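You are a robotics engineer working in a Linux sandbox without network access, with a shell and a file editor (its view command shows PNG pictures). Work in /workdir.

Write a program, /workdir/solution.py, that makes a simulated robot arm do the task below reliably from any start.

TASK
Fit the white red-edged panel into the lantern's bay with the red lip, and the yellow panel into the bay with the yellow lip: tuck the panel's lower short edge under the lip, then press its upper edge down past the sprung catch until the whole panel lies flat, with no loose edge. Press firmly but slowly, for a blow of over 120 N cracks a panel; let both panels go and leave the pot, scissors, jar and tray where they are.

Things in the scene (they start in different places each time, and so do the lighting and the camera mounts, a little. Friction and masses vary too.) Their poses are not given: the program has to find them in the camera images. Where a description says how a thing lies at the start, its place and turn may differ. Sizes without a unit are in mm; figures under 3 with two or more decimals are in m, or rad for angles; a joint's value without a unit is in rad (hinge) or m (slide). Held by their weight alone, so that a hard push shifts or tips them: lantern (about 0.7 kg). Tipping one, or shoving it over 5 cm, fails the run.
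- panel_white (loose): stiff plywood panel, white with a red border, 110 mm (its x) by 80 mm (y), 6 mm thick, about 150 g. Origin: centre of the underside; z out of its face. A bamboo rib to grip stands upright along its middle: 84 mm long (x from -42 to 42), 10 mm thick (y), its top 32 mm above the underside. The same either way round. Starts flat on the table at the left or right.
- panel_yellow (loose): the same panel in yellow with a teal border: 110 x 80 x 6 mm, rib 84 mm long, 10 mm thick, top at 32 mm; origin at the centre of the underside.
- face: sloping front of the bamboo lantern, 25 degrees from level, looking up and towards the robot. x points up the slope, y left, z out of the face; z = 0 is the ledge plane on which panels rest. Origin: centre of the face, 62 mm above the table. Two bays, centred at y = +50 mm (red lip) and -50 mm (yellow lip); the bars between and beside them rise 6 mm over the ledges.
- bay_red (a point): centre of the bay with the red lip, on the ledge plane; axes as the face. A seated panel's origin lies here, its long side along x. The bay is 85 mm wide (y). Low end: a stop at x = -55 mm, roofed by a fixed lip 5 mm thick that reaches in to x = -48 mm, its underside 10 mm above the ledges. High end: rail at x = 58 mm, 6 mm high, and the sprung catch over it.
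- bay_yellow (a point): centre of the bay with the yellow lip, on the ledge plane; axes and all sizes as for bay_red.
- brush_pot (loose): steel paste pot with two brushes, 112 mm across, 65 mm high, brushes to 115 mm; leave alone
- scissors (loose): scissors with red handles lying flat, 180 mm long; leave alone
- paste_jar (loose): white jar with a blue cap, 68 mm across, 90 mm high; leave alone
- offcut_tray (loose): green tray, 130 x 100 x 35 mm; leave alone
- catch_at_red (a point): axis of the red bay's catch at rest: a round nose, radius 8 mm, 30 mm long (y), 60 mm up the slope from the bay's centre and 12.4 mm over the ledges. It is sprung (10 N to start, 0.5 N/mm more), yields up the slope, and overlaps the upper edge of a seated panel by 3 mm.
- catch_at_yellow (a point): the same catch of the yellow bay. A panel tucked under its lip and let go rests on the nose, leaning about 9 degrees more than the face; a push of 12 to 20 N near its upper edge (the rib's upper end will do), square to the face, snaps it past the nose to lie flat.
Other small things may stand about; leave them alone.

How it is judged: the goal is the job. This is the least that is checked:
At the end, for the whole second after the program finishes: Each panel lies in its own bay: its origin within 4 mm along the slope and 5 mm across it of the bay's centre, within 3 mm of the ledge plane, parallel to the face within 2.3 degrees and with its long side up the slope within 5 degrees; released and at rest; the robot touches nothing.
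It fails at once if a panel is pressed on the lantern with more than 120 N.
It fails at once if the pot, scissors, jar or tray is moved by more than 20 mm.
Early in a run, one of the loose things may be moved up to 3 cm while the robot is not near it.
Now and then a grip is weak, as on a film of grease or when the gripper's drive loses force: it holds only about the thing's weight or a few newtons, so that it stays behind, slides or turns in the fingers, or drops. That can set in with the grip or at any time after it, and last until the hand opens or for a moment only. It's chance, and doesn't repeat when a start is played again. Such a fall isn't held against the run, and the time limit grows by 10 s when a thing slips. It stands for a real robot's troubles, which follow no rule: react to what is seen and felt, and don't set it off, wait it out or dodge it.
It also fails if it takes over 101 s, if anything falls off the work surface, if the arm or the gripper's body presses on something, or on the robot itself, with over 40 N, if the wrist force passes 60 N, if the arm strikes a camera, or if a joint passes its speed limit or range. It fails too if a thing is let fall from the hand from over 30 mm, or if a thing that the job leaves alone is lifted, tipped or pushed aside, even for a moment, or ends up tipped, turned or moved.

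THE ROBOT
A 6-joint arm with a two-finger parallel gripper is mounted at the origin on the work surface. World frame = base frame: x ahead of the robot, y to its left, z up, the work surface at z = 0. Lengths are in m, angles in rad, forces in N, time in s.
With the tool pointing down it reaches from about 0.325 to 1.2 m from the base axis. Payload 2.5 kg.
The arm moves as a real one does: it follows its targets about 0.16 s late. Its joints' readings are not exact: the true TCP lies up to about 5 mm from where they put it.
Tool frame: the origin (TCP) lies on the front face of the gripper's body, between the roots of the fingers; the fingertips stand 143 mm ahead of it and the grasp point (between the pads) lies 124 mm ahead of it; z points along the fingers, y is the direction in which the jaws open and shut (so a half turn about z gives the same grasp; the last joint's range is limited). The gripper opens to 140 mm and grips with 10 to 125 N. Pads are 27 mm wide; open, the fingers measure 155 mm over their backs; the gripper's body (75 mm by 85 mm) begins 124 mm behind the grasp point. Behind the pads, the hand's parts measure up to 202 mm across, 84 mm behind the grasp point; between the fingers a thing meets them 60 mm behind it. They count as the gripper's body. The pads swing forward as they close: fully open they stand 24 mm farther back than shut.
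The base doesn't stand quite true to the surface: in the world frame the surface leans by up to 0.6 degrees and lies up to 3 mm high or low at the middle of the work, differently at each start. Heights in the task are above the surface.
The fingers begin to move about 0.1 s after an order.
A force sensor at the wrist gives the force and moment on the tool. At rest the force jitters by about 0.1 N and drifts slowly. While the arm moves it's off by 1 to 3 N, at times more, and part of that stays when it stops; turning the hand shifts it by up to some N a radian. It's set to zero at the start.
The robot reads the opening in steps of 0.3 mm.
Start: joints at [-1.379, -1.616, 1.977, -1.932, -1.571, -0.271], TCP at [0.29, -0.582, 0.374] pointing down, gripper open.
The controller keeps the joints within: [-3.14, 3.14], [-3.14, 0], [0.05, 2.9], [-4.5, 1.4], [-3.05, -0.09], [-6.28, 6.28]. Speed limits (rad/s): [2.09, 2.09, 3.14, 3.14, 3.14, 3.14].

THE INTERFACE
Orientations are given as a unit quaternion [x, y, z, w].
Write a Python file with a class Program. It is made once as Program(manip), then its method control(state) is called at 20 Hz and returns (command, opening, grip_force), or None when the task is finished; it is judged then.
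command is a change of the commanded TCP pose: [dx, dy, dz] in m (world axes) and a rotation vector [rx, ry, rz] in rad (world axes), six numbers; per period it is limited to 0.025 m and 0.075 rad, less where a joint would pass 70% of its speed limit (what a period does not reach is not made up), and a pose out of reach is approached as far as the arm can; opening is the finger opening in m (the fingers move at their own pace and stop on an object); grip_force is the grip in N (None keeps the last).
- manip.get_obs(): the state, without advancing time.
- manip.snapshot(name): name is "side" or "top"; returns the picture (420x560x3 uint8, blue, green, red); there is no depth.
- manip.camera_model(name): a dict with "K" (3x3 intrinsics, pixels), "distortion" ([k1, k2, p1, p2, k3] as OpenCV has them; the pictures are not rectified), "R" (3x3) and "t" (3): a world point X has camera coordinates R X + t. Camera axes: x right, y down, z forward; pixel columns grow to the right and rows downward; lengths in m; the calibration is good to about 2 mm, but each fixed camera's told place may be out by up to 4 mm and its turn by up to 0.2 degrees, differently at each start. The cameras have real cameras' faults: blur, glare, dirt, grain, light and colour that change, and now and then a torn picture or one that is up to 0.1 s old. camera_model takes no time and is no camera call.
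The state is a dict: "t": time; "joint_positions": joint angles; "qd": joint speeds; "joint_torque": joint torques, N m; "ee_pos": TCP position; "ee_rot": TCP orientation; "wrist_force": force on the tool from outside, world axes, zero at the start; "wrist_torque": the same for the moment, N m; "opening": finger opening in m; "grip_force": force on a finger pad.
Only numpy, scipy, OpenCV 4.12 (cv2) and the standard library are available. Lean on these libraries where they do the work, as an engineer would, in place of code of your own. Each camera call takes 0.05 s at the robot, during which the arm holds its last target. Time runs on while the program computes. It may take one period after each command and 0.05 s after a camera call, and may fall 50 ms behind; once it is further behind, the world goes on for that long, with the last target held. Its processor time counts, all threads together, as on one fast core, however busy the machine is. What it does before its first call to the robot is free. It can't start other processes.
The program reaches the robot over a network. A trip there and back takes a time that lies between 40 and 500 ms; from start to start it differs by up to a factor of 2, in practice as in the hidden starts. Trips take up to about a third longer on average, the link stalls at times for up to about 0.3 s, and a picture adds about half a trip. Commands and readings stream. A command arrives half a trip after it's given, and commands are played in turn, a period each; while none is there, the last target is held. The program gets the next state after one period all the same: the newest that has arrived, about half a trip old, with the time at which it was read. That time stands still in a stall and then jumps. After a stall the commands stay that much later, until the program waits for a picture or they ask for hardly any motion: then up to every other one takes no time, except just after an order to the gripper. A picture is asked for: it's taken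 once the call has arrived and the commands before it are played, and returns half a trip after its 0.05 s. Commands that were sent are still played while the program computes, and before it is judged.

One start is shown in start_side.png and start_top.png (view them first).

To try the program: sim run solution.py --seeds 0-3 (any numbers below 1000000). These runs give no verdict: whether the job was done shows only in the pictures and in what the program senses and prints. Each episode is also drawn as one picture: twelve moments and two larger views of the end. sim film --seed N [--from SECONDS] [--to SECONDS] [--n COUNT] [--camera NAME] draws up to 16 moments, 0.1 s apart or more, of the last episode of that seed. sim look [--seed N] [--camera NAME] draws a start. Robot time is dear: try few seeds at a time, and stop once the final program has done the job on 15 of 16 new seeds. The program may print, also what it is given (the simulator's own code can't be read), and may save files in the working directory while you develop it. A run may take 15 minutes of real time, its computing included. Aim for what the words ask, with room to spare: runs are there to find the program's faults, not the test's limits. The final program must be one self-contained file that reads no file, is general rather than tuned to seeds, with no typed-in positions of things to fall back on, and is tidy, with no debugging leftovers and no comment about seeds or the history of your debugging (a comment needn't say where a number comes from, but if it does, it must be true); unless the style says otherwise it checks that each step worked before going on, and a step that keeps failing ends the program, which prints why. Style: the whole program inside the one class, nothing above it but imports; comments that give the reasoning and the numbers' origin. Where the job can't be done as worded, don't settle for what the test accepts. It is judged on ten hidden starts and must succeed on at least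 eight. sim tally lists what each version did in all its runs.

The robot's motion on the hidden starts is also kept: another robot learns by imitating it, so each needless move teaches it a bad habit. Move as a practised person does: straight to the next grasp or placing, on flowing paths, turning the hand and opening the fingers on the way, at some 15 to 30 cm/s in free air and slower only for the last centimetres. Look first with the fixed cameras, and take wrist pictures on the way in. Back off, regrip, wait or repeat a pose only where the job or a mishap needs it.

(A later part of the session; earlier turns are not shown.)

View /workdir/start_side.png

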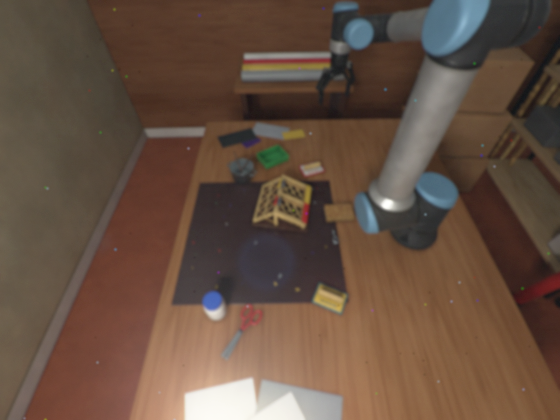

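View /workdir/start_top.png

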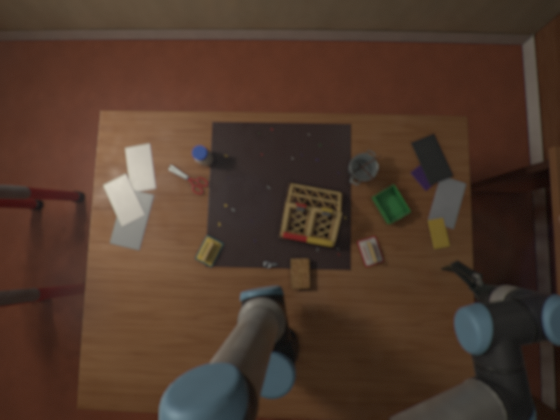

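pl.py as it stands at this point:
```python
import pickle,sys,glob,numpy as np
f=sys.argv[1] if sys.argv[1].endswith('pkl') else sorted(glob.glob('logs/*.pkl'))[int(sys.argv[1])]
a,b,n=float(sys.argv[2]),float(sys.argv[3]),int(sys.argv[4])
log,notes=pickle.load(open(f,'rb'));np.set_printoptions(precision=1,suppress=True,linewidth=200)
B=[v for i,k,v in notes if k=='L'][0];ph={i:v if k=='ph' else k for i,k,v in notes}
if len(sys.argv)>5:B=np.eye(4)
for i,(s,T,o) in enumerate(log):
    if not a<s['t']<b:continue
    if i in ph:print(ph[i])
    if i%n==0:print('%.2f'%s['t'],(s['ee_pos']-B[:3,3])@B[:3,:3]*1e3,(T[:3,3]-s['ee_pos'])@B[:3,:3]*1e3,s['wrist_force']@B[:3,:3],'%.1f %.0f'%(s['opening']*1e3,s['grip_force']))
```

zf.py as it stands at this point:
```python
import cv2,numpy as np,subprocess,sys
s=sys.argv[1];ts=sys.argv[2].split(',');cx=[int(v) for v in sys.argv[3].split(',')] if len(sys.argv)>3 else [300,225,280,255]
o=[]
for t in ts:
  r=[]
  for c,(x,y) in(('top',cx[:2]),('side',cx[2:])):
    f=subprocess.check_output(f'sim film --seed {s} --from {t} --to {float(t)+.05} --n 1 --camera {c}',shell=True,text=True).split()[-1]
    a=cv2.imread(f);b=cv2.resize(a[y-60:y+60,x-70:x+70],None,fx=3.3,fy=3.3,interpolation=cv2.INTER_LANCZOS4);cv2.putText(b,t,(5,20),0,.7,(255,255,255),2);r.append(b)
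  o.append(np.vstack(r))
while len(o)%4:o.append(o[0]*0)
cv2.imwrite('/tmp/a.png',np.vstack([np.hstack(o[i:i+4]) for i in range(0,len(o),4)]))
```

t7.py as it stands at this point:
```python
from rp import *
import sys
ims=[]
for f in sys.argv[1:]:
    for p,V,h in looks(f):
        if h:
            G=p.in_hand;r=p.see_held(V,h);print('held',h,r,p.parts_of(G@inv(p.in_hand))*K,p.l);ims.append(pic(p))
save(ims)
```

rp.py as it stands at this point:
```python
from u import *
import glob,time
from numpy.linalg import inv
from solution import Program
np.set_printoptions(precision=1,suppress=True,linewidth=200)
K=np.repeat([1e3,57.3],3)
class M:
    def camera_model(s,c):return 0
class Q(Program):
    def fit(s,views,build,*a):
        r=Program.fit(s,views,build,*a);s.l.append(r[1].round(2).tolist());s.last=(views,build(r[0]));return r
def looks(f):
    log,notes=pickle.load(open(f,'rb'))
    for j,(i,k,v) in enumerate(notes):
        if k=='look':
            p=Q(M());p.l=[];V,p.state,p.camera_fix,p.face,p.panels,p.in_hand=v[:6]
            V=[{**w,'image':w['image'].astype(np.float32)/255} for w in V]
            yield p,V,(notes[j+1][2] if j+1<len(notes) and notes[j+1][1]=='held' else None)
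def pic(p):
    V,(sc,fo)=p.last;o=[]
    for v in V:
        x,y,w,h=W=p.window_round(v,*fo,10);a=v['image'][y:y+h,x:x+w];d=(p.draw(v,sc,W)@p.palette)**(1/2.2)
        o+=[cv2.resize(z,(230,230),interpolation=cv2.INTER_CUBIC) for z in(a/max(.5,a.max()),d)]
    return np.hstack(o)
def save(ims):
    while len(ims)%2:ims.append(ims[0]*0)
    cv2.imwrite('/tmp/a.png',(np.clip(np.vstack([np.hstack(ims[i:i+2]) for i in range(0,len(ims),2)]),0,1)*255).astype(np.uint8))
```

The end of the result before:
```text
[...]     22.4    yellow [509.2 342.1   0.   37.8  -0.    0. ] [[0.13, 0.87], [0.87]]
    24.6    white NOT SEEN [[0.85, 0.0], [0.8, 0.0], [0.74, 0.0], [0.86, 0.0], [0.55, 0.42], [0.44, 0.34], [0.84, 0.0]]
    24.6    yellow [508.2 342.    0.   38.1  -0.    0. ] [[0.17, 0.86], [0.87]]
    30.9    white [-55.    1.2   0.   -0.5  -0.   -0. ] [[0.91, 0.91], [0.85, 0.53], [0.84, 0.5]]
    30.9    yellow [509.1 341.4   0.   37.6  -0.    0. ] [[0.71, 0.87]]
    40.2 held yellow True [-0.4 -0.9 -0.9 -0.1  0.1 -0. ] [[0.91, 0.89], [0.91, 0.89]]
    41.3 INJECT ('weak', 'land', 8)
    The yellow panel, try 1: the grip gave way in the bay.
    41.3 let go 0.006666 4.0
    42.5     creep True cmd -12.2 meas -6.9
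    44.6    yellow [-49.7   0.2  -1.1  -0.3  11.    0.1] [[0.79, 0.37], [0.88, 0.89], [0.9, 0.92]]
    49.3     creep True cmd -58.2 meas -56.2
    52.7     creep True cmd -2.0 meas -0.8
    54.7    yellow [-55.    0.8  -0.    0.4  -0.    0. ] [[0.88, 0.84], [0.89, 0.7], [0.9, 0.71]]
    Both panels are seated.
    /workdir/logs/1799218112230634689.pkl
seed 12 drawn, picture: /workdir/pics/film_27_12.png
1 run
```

```bash
cd /workdir; F=logs/1799218112227677955.pkl; python3 pl.py $F 42 49 3;python3 pl.py $F 53 57 4; python3 zf.py 11 36.5,42.2,45.5,46.6,51,56.3,61,71 285,225,280,260; cp /tmp/a.png /tmp/b.png; python3 t7.py $F
```

View /tmp/b.png

View /tmp/a.png

```text
43.25 [-29.2  47.1 198.4] [-1.   0.2 -0.6] [-2.8  0.9 -0.5] 6.7 60
43.40 [-29.2  47.1 198.5] [-7.4  1.2 -4.6] [-2.8  0.7 -0.1] 6.7 60
43.54 [-29.5  47.2 198.3] [-10.6   1.7  -6.6] [-2.3  0.5 -0.5] 6.7 60
creep
43.68 [-32.8  47.7 196.2] [-7.3  1.2 -5.8] [-2.9 -0.  -0.4] 6.7 60
43.84 [-38.   48.5 193. ] [-2.1  0.5 -5.6] [-3.2  0.5 -0.5] 6.7 60
43.99 [-39.9  48.8 191.6] [-0.1  0.2 -6. ] [-3.3  0.5 -0.4] 6.7 60
44.15 [-40.2  48.9 189.6] [ 0.1  0.1 -3.9] [-2.9  0.8 -0.6] 6.7 60
44.30 [-40.3  48.9 187. ] [ 0.2  0.1 -2.2] [-2.8  0.4 -0.3] 6.7 60
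44.45 [-40.3  48.9 185.7] [ 0.2  0.1 -2.2] [-3.1  0.4 -0.6] 6.7 60
44.59 [-40.3  48.9 185.5] [ 0.2  0.1 -2.2] [-3.   0.3 -0. ] 6.7 60
44.69 [-40.3  49.  184.9] [ 0.2  0.1 -2.2] [-2.8  0.6 -0.2] 6.7 60
44.89 [-40.3  49.  183.5] [ 0.2  0.1 -2.2] [-2.8  0.9 -0.8] 6.7 60
45.04 [-40.3  49.  183.2] [ 0.2  0.1 -2.2] [-2.7  0.5 -0.7] 6.7 60
45.19 [-40.3  49.  182.5] [ 0.2  0.1 -2.2] [-3.   0.6 -0.5] 6.7 60
45.35 [-40.2  49.  181.4] [ 0.2  0.1 -2.2] [-2.9  0.2  1.7] 6.7 61
creep
45.49 [-40.2  49.1 180.9] [-0.4 -0.   1.4] [-2.9 -0.3  3.1] 6.7 61
45.63 [-40.   49.1 180.3] [-1.2 -0.1  1.8] [-2.4 -0.8  6.2] 6.7 61
45.79 [-40.   49.2 180.1] [-1.9 -0.2  1.9] [-2.3  0.2  5. ] 6.7 61
45.88 [-40.4  49.1 181.3] [-1.8 -0.1  0.5] [-2.9  0.5 -0.2] 6.7 60
46.09 [-41.4  49.  181.9] [-1.5 -0.  -0.3] [-2.9  1.1 -0.7] 6.7 60
46.24 [-42.   48.9 181.9] [-2.1 -0.  -0.4] [-2.7  0.7 -0.5] 6.7 60
46.38 [-42.5  48.9 181.7] [-3.1 -0.1 -0.2] [-2.6  0.5 -0.3] 6.7 60
creep
46.54 [-42.8  49.  181.7] [ 0.8 -0.   1.3] [0.7 0.5 0.3] 6.7 60
46.69 [-43.9  49.  181.7] [5.3 0.1 0.5] [2.4 0.8 2.4] 6.7 61
46.84 [-44.2  48.9 182.5] [ 6.9  0.3 -0.5] [-0.5  0.8 -0.2] 6.7 60
46.98 [-41.8  49.  182.8] [ 7.2  0.3 -1.4] [-0.6  0.6 -0.8] 6.7 60
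47.15 [-38.9  49.1 182.3] [ 7.2  0.3 -1.8] [-1.4  1.3 -0.7] 6.7 60
47.27 [-37.4  49.2 182. ] [ 7.3  0.3 -1.8] [-0.6  1.1 -0.8] 6.7 60
47.39 [-35.2  49.3 181.4] [ 7.3  0.3 -1.9] [-1.2  0.5 -0.2] 6.7 60
47.59 [-31.5  49.5 180.9] [ 6.6  0.2 -2.4] [-1.9 -0.1 10.6] 6.7 61
47.75 [-28.8  49.8 180.6] [ 5.9  0.1 -2.7] [-0.4 -0.3 14.6] 6.7 62
47.89 [-26.3  49.9 180.1] [ 5.5  0.  -3. ] [-0.2 -0.  19.9] 6.7 62
48.05 [-23.6  50.  179.4] [ 5.3  0.  -3.1] [-0.4  0.3 17. ] 6.7 62
48.19 [-21.6  50.2 178.8] [ 5.3 -0.  -3.2] [-0.2 -0.4 19.7] 6.7 63
48.34 [-19.4  50.3 178. ] [ 5.3 -0.  -3.3] [-0.7  0.4 18.3] 6.7 63
48.48 [-17.1  50.4 177.2] [ 3.9 -0.1 -2.9] [ 0.   0.2 18.9] 6.7 63
letgo
48.64 [-15.   50.5 176.3] [-0.  -0.1 -0.4] [ 0.2  0.1 20.5] 6.7 63
release
48.79 [-12.9  50.6 175.5] [-2.8 -0.2  1.1] [ 0.3  0.5 17.3] 6.7 63
48.93 [-12.3  50.7 175.3] [-3.3 -0.2  1.3] [ 0.1  1.  14.4] 6.7 63
53.20 [-40.9  46.  241.1] [  6.1  10.5 -42. ] [-2.   0.4  1.8] 40.0 0
53.40 [-37.7  52.9 219.4] [  4.8   4.  -33.9] [-1.3  1.2  1.9] 40.0 0
53.58 [-35.3  55.9 202.8] [  3.6   0.8 -26.1] [-1.6  1.3  1. ] 40.0 0
53.58 [-35.3  55.9 202.8] [  4.    0.6 -29.3] [-1.6  1.3  1. ] 40.0 0
close
54.01 [-32.5  56.8 182.7] [ 1.3 -0.3 -9.2] [-1.5  1.4  1.7] 40.0 0
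54.20 [-31.8  56.7 177.4] [ 0.5 -0.2 -3.8] [-1.   1.2  1.3] 40.0 0
54.39 [-31.4  56.5 174. ] [ 0.1 -0.  -0.4] [-1.6  1.2  1.3] 23.9 0
54.61 [-31.   56.6 173.8] [-0.3 -0.1 -0.3] [0.1 1.8 8.2] 6.7 61
closed
54.78 [-31.   56.7 173.8] [-1.2 -5.4  1.8] [-0.7  1.9  4.6] 8.5 29
55.01 [-31.   56.6 173.8] [-1.6 -7.6  2.7] [-1.1  2.9  3.5] 8.5 28
55.21 [-32.1  52.8 174.9] [-0.5 -3.8  1.6] [-2.4  1.4 -0.5] 8.5 27
55.40 [-32.7  49.4 176.1] [ 0.2 -0.5  0.4] [-2.2  0.2 -0.6] 8.5 27
creep
55.60 [-32.8  48.9 176.4] [-2.  -0.   0.2] [-2.1  1.  -0.6] 8.5 27
55.80 [-32.9  48.9 176.4] [-2.1 -0.   0.1] [-1.8  0.9 -0.4] 8.5 27
56.00 [-34.4  48.9 176.5] [-2.  -0.   0.1] [-1.1  0.7 -0.4] 8.5 27
56.17 [-34.9  48.9 176.5] [-2. -0.  0.] [-1.1  0.6 -0. ] 8.5 27
letgo
release
56.41 [-36.1  48.9 176.6] [ 0.4 -0.  -0.1] [1.  0.5 1.6] 8.5 27
56.59 [-36.6  48.9 176.6] [ 1.   0.  -0.1] [0.3 0.3 1. ] 8.5 27
56.81 [-35.8  48.9 176.5] [-0.1 -0.   1.5] [-1.1  0.8  1.5] 28.8 0
held yellow True [-0.1 -4.   4.  -0.1 -3.7 -0. ] [[0.59], [0.85], [0.66, 0.95]]
held white True [ -7.4  -4.8  -8.4  -0.  -17.    0. ] [[0.68], [0.78], [0.47, 0.87], [0.52, 0.87]]
held white True [-2.  -1.9 -5.2  0.2 -0.1  0.1] [[0.72], [0.83], [0.63, 0.9], [0.63, 0.9], [0.64, 0.9]]
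held white False [ 0. -0.  0.  0. -0.  0.] [[0.27], [0.48], [0.41], [0.41], [0.34, 0.79], [0.35, 0.78]]
held white False [ 0. -0.  0.  0. -0.  0.] [[0.02], [0.36], [0.16], [0.35]]
Traceback (most recent call last):
  File "/workdir/t7.py", line 8, in <module>
    save(ims)
    ~~~~^^^^^
  File "/workdir/rp.py", line 27, in save
    cv2.imwrite('/tmp/a.png',(np.clip(np.vstack([np.hstack(ims[i:i+2]) for i in range(0,len(ims),2)]),0,1)*255).astype(np.uint8))
                                      ~~~~~~~~~^^^^^^^^^^^^^^^^^^^^^^^^^^^^^^^^^^^^^^^^^^^^^^^^^^^^^^
ValueError: all the input array dimensions except for the concatenation axis must match exactly, but along dimension 1, the array at index 0 has size 1840 and the array at index 2 has size 1380
```

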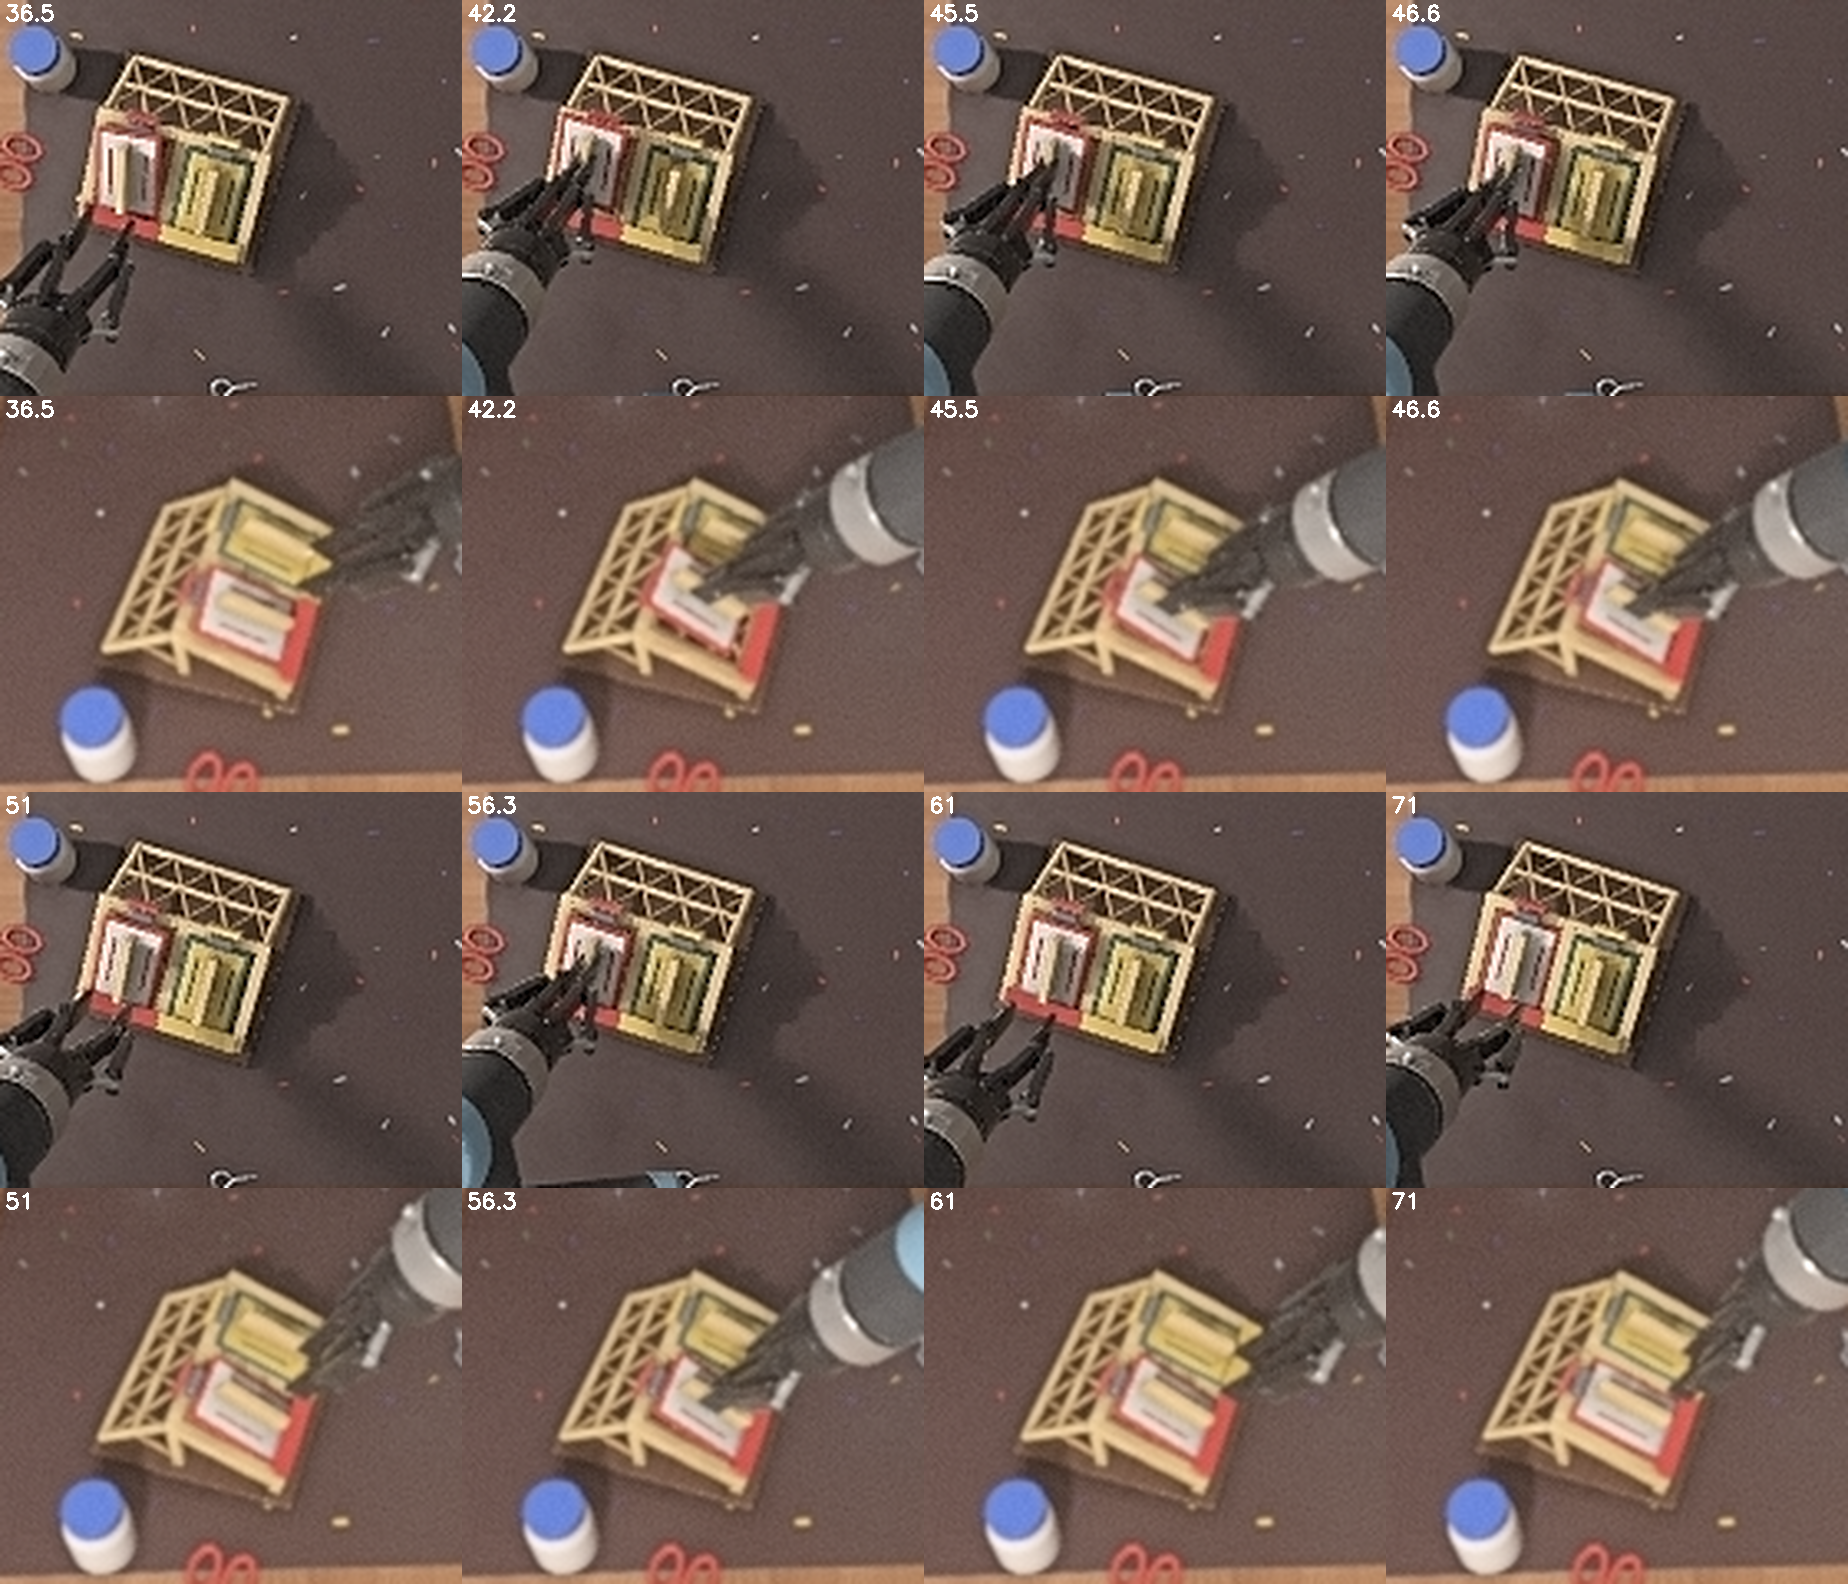

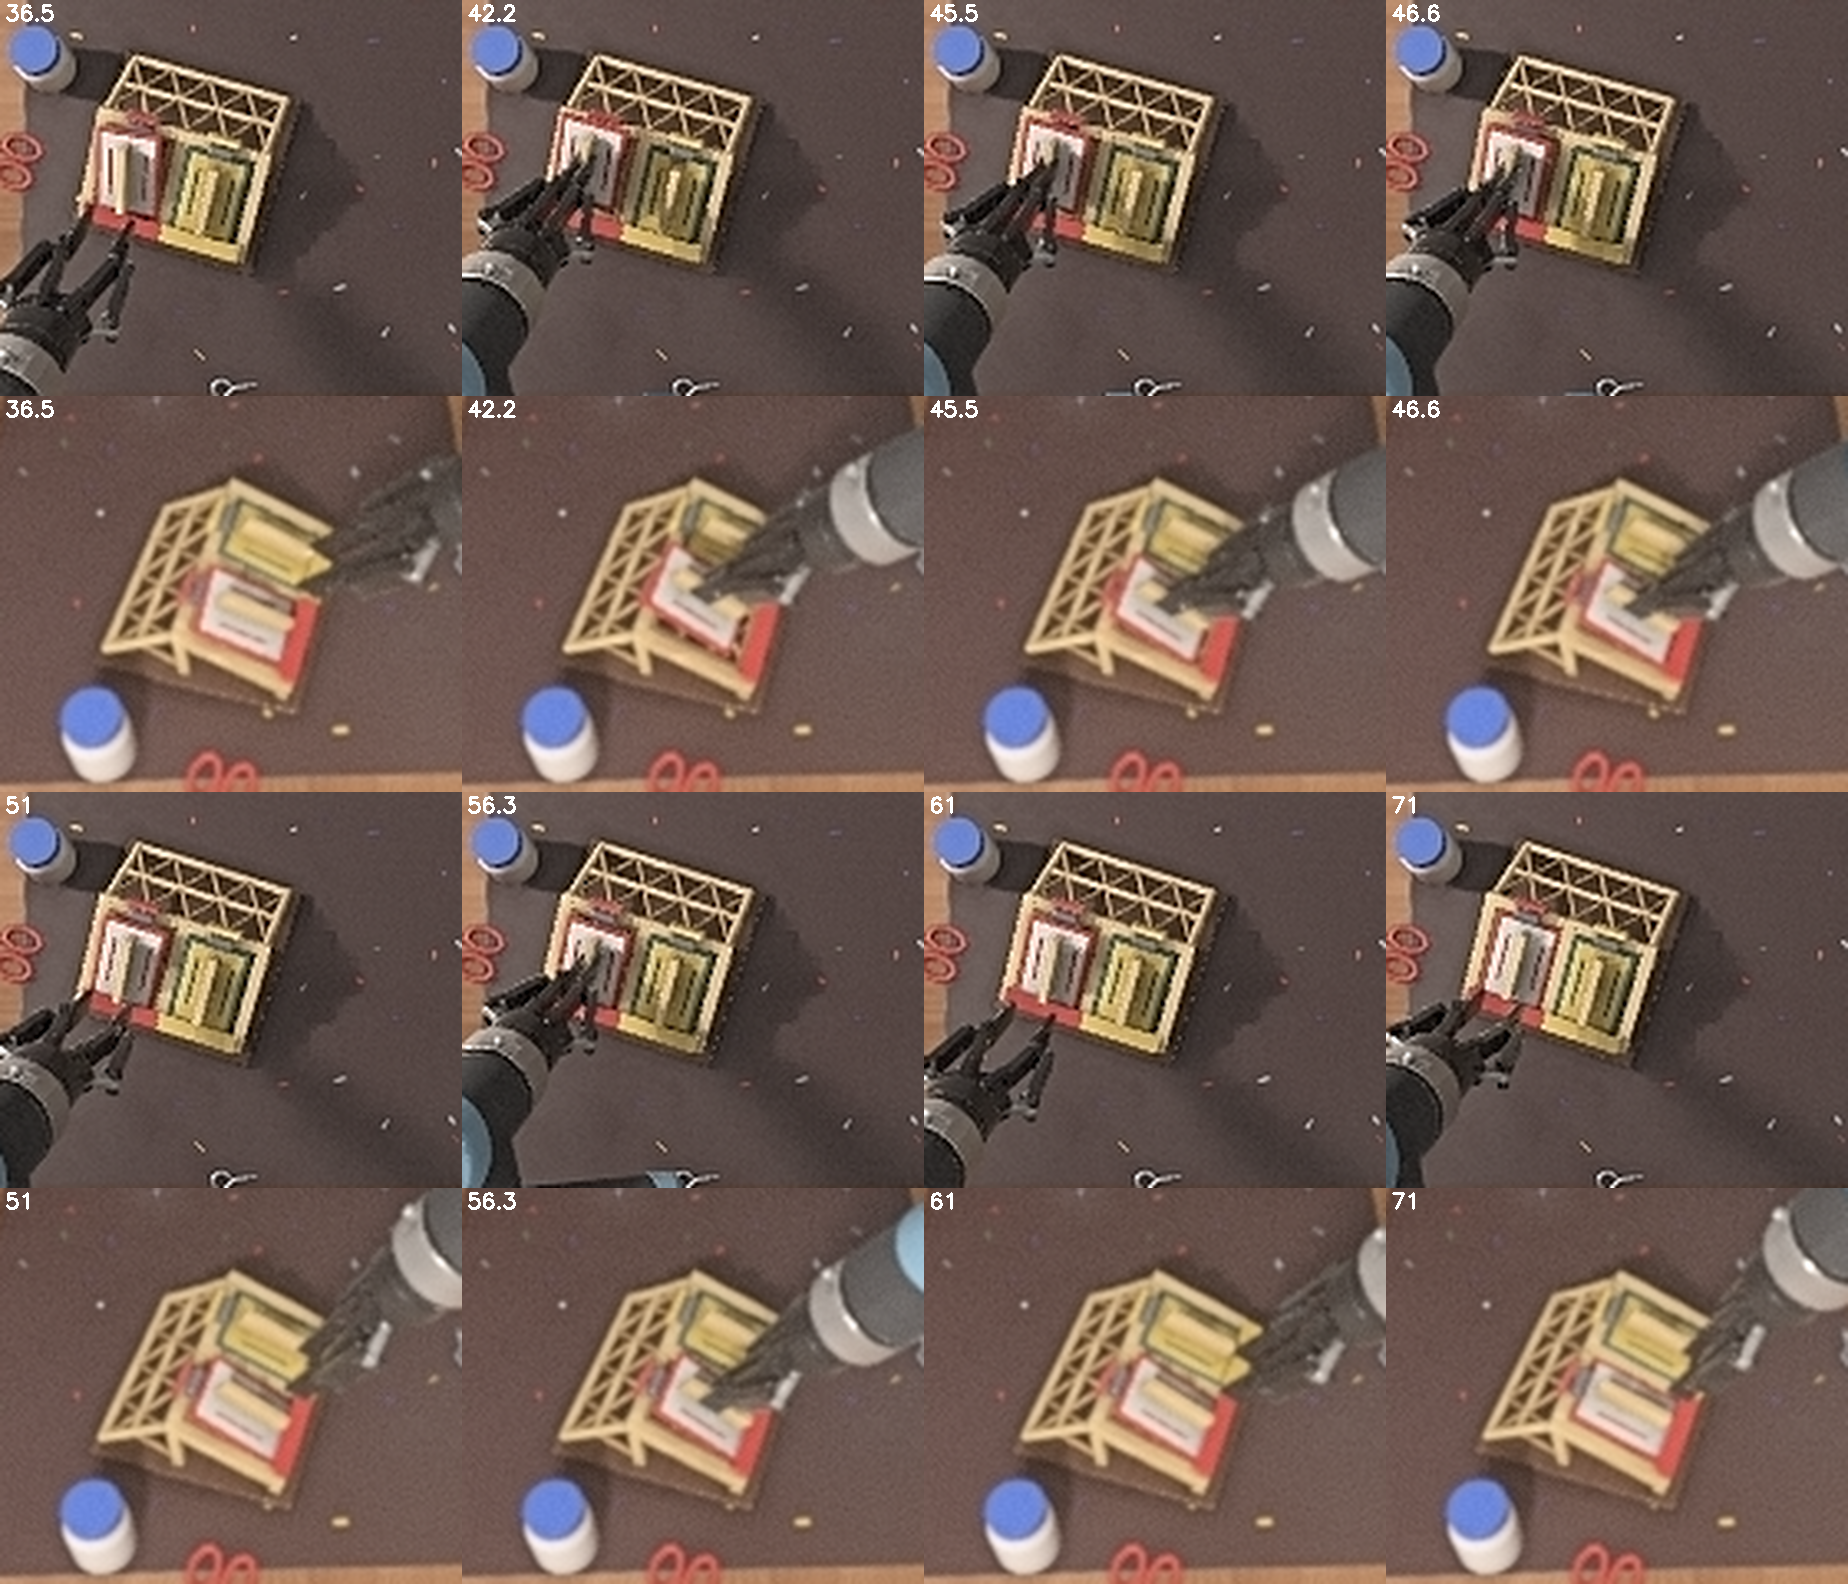

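```bash
cd /workdir; F=logs/1799218112227677955.pkl; grep lantern /tmp/r11.txt | head -12; cat > mo.py <<'E'
import pickle,sys,numpy as np
log,notes=pickle.load(open(sys.argv[1],'rb'));np.set_printoptions(precision=1,suppress=True,linewidth=200)
B=[v for i,k,v in notes if k=='L'][0][:3,:3];a,b=map(float,sys.argv[2:4]);L=[s for s,_,_ in log if a<s['t']<b]
f0=np.mean([s['wrist_force'] for s in L[:6]],0);m0=np.mean([s['wrist_torque'] for s in L[:6]],0)
for s in L[::2]:print('%.2f'%s['t'],s['ee_pos']@B*1e3,(s['wrist_force']-f0)@B,(s['wrist_torque']-m0)@B*1e3)
E
python3 mo.py $F 44.8 48; cat > t9.py <<'E'
from rp import *
import sys
ims=[]
for p,V,h in looks(sys.argv[1]):
    t=p.state['t']
    if h and t<45:p.see_held(V,h);ims.append(pic(p))
    elif 30<t<72 and not h:
        p.see_lantern(V);p.fit_panel(V,'white',p.bay('white')@p.edge_pose((-.055,0,0,0 if t>70 else .157)),[1,3]);ims.append(pic(p))
save(ims)
E
python3 t9.py $F
```

View /tmp/a.png

```text
    0.6 lantern True [571.7   98.44 -16.2 ] [[0.63], [0.85]]
    4.4 lantern True [571.59  98.16 -16.3 ] [[0.65], [0.86]]
    11.1 lantern True [571.58  98.2  -16.38] [[0.71], [0.86]]
    17.1 lantern True [571.6   98.24 -16.03] [[0.59], [0.85]]
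    27.1 lantern True [571.49  99.18 -16.31] [[0.69], [0.79]]
    32.2 lantern True [571.89  99.46 -16.35] [[0.68], [0.78]]
    36.5 lantern True [572.84  99.41 -16.52] [[0.72], [0.67]]
    42.2 lantern True [573.22  98.85 -16.82] [[0.72], [0.83]]
    51.0 lantern True [576.89 100.29 -18.25] [[0.7], [0.74]]
    58.5 lantern True [577.48 100.81 -18.74] [[0.7], [0.82]]
    61.1 lantern True [577.39 100.05 -18.89] [[0.7], [0.84]]
    71.2 lantern True [577.28 100.58 -19.38] [[0.74], [0.82]]
44.84 [462.8 336.1  17.6] [ 0.1 -0.  -0.1] [-2.2 -1.1  1.9]
44.95 [462.7 336.1  17.2] [-0.2 -0.  -0.1] [ 6.9 -8.9  3.2]
45.04 [462.7 336.1  17. ] [ 0.1 -0.1  0. ] [ 2.7 -2.9 -1.1]
45.15 [462.7 336.1  16.6] [-0.2 -0.   0.2] [-3.9 -3.1  4.7]
45.25 [462.8 336.1  15.9] [-0.3 -0.1  0.4] [ 3.  -5.3 -2.6]
45.35 [462.8 336.1  15.3] [-0.1 -0.4  2.4] [-24.9 -86.8 -10. ]
45.42 [462.8 336.1  15. ] [ 0.  -0.8  3.2] [ -76.4 -135.9  -21.2]
45.55 [462.9 336.2  14.6] [-0.1 -1.4  5.2] [-141.8 -203.   -29.7]
45.63 [463.  336.2  14.2] [ 0.3 -1.4  6.9] [-169.5 -439.3  -62.7]
45.74 [463.2 336.2  13.6] [ 1.  -1.4  9.3] [ -86.7 -719.   -95.8]
45.84 [462.8 336.2  14.7] [0.3 0.1 1.1] [  53.7 -204.8  -11.8]
45.88 [462.6 336.2  15.2] [-0.1 -0.1  0.5] [-15.2 -25.9  -4.3]
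46.04 [461.8 336.1  15.8] [ 0.1  0.2 -0. ] [ -6.4 -33.6   7.1]
46.15 [461.4 336.   15.8] [0.4 0.  0.4] [  4.2 -41.4   3.4]
46.24 [461.1 336.   15.7] [0.  0.1 0.2] [ -2.8 -53.3  -1.2]
46.35 [460.7 336.   15.6] [ 0.2 -0.1  0. ] [  1.9 -60.5  -0.4]
46.45 [460.4 336.   15.5] [3.2 0.6 0.3] [   59.8 -1192.5    89.1]
46.54 [460.2 336.1  15.5] [ 3.5 -0.1  1. ] [  -29.7 -1244.     86. ]
46.65 [459.5 336.1  15.6] [4.7 0.2 2.5] [   39.  -1744.5   117.6]
46.75 [458.7 336.1  15.7] [5.  0.5 2.8] [  132.8 -2004.1   120.5]
46.84 [458.8 336.   16.3] [2.3 0.1 0.5] [  43.2 -973.5   88.1]
46.94 [460.4 336.   16.7] [ 2.  -0.1  0.1] [  38.2 -922.5   58.2]
47.05 [462.7 336.1  16.4] [ 1.6 -0.1 -0.2] [  11.2 -752.9   48.2]
47.15 [464.1 336.2  16.2] [1.4 0.7 0. ] [  76.8 -697.    35.9]
47.23 [465.1 336.2  15.9] [ 2.3  0.6 -0.3] [ 104.4 -800.7   51.6]
47.33 [466.7 336.3  15.5] [1.8 0.2 0.6] [  79.8 -748.1   48.7]
47.39 [467.8 336.4  15.3] [ 1.5 -0.1  0.5] [  57.1 -716.3   44.3]
47.52 [470.5 336.5  14.9] [ 0.6 -0.2  9.3] [ -107.5 -1194.2   -68.4]
47.65 [472.5 336.7  14.7] [ 1.  -0.4 13.7] [ -168.2 -1886.3  -106.3]
47.75 [474.2 336.8  14.5] [ 2.4 -0.9 15.3] [ -195.3 -2359.5  -105.4]
47.85 [475.9 336.9  14.2] [ 2.2 -1.  18.5] [ -529.7 -2495.1  -172.5]
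47.95 [477.8 337.   13.7] [ 2.9 -1.6 19.3] [ -493.2 -2743.6  -239.3]
```

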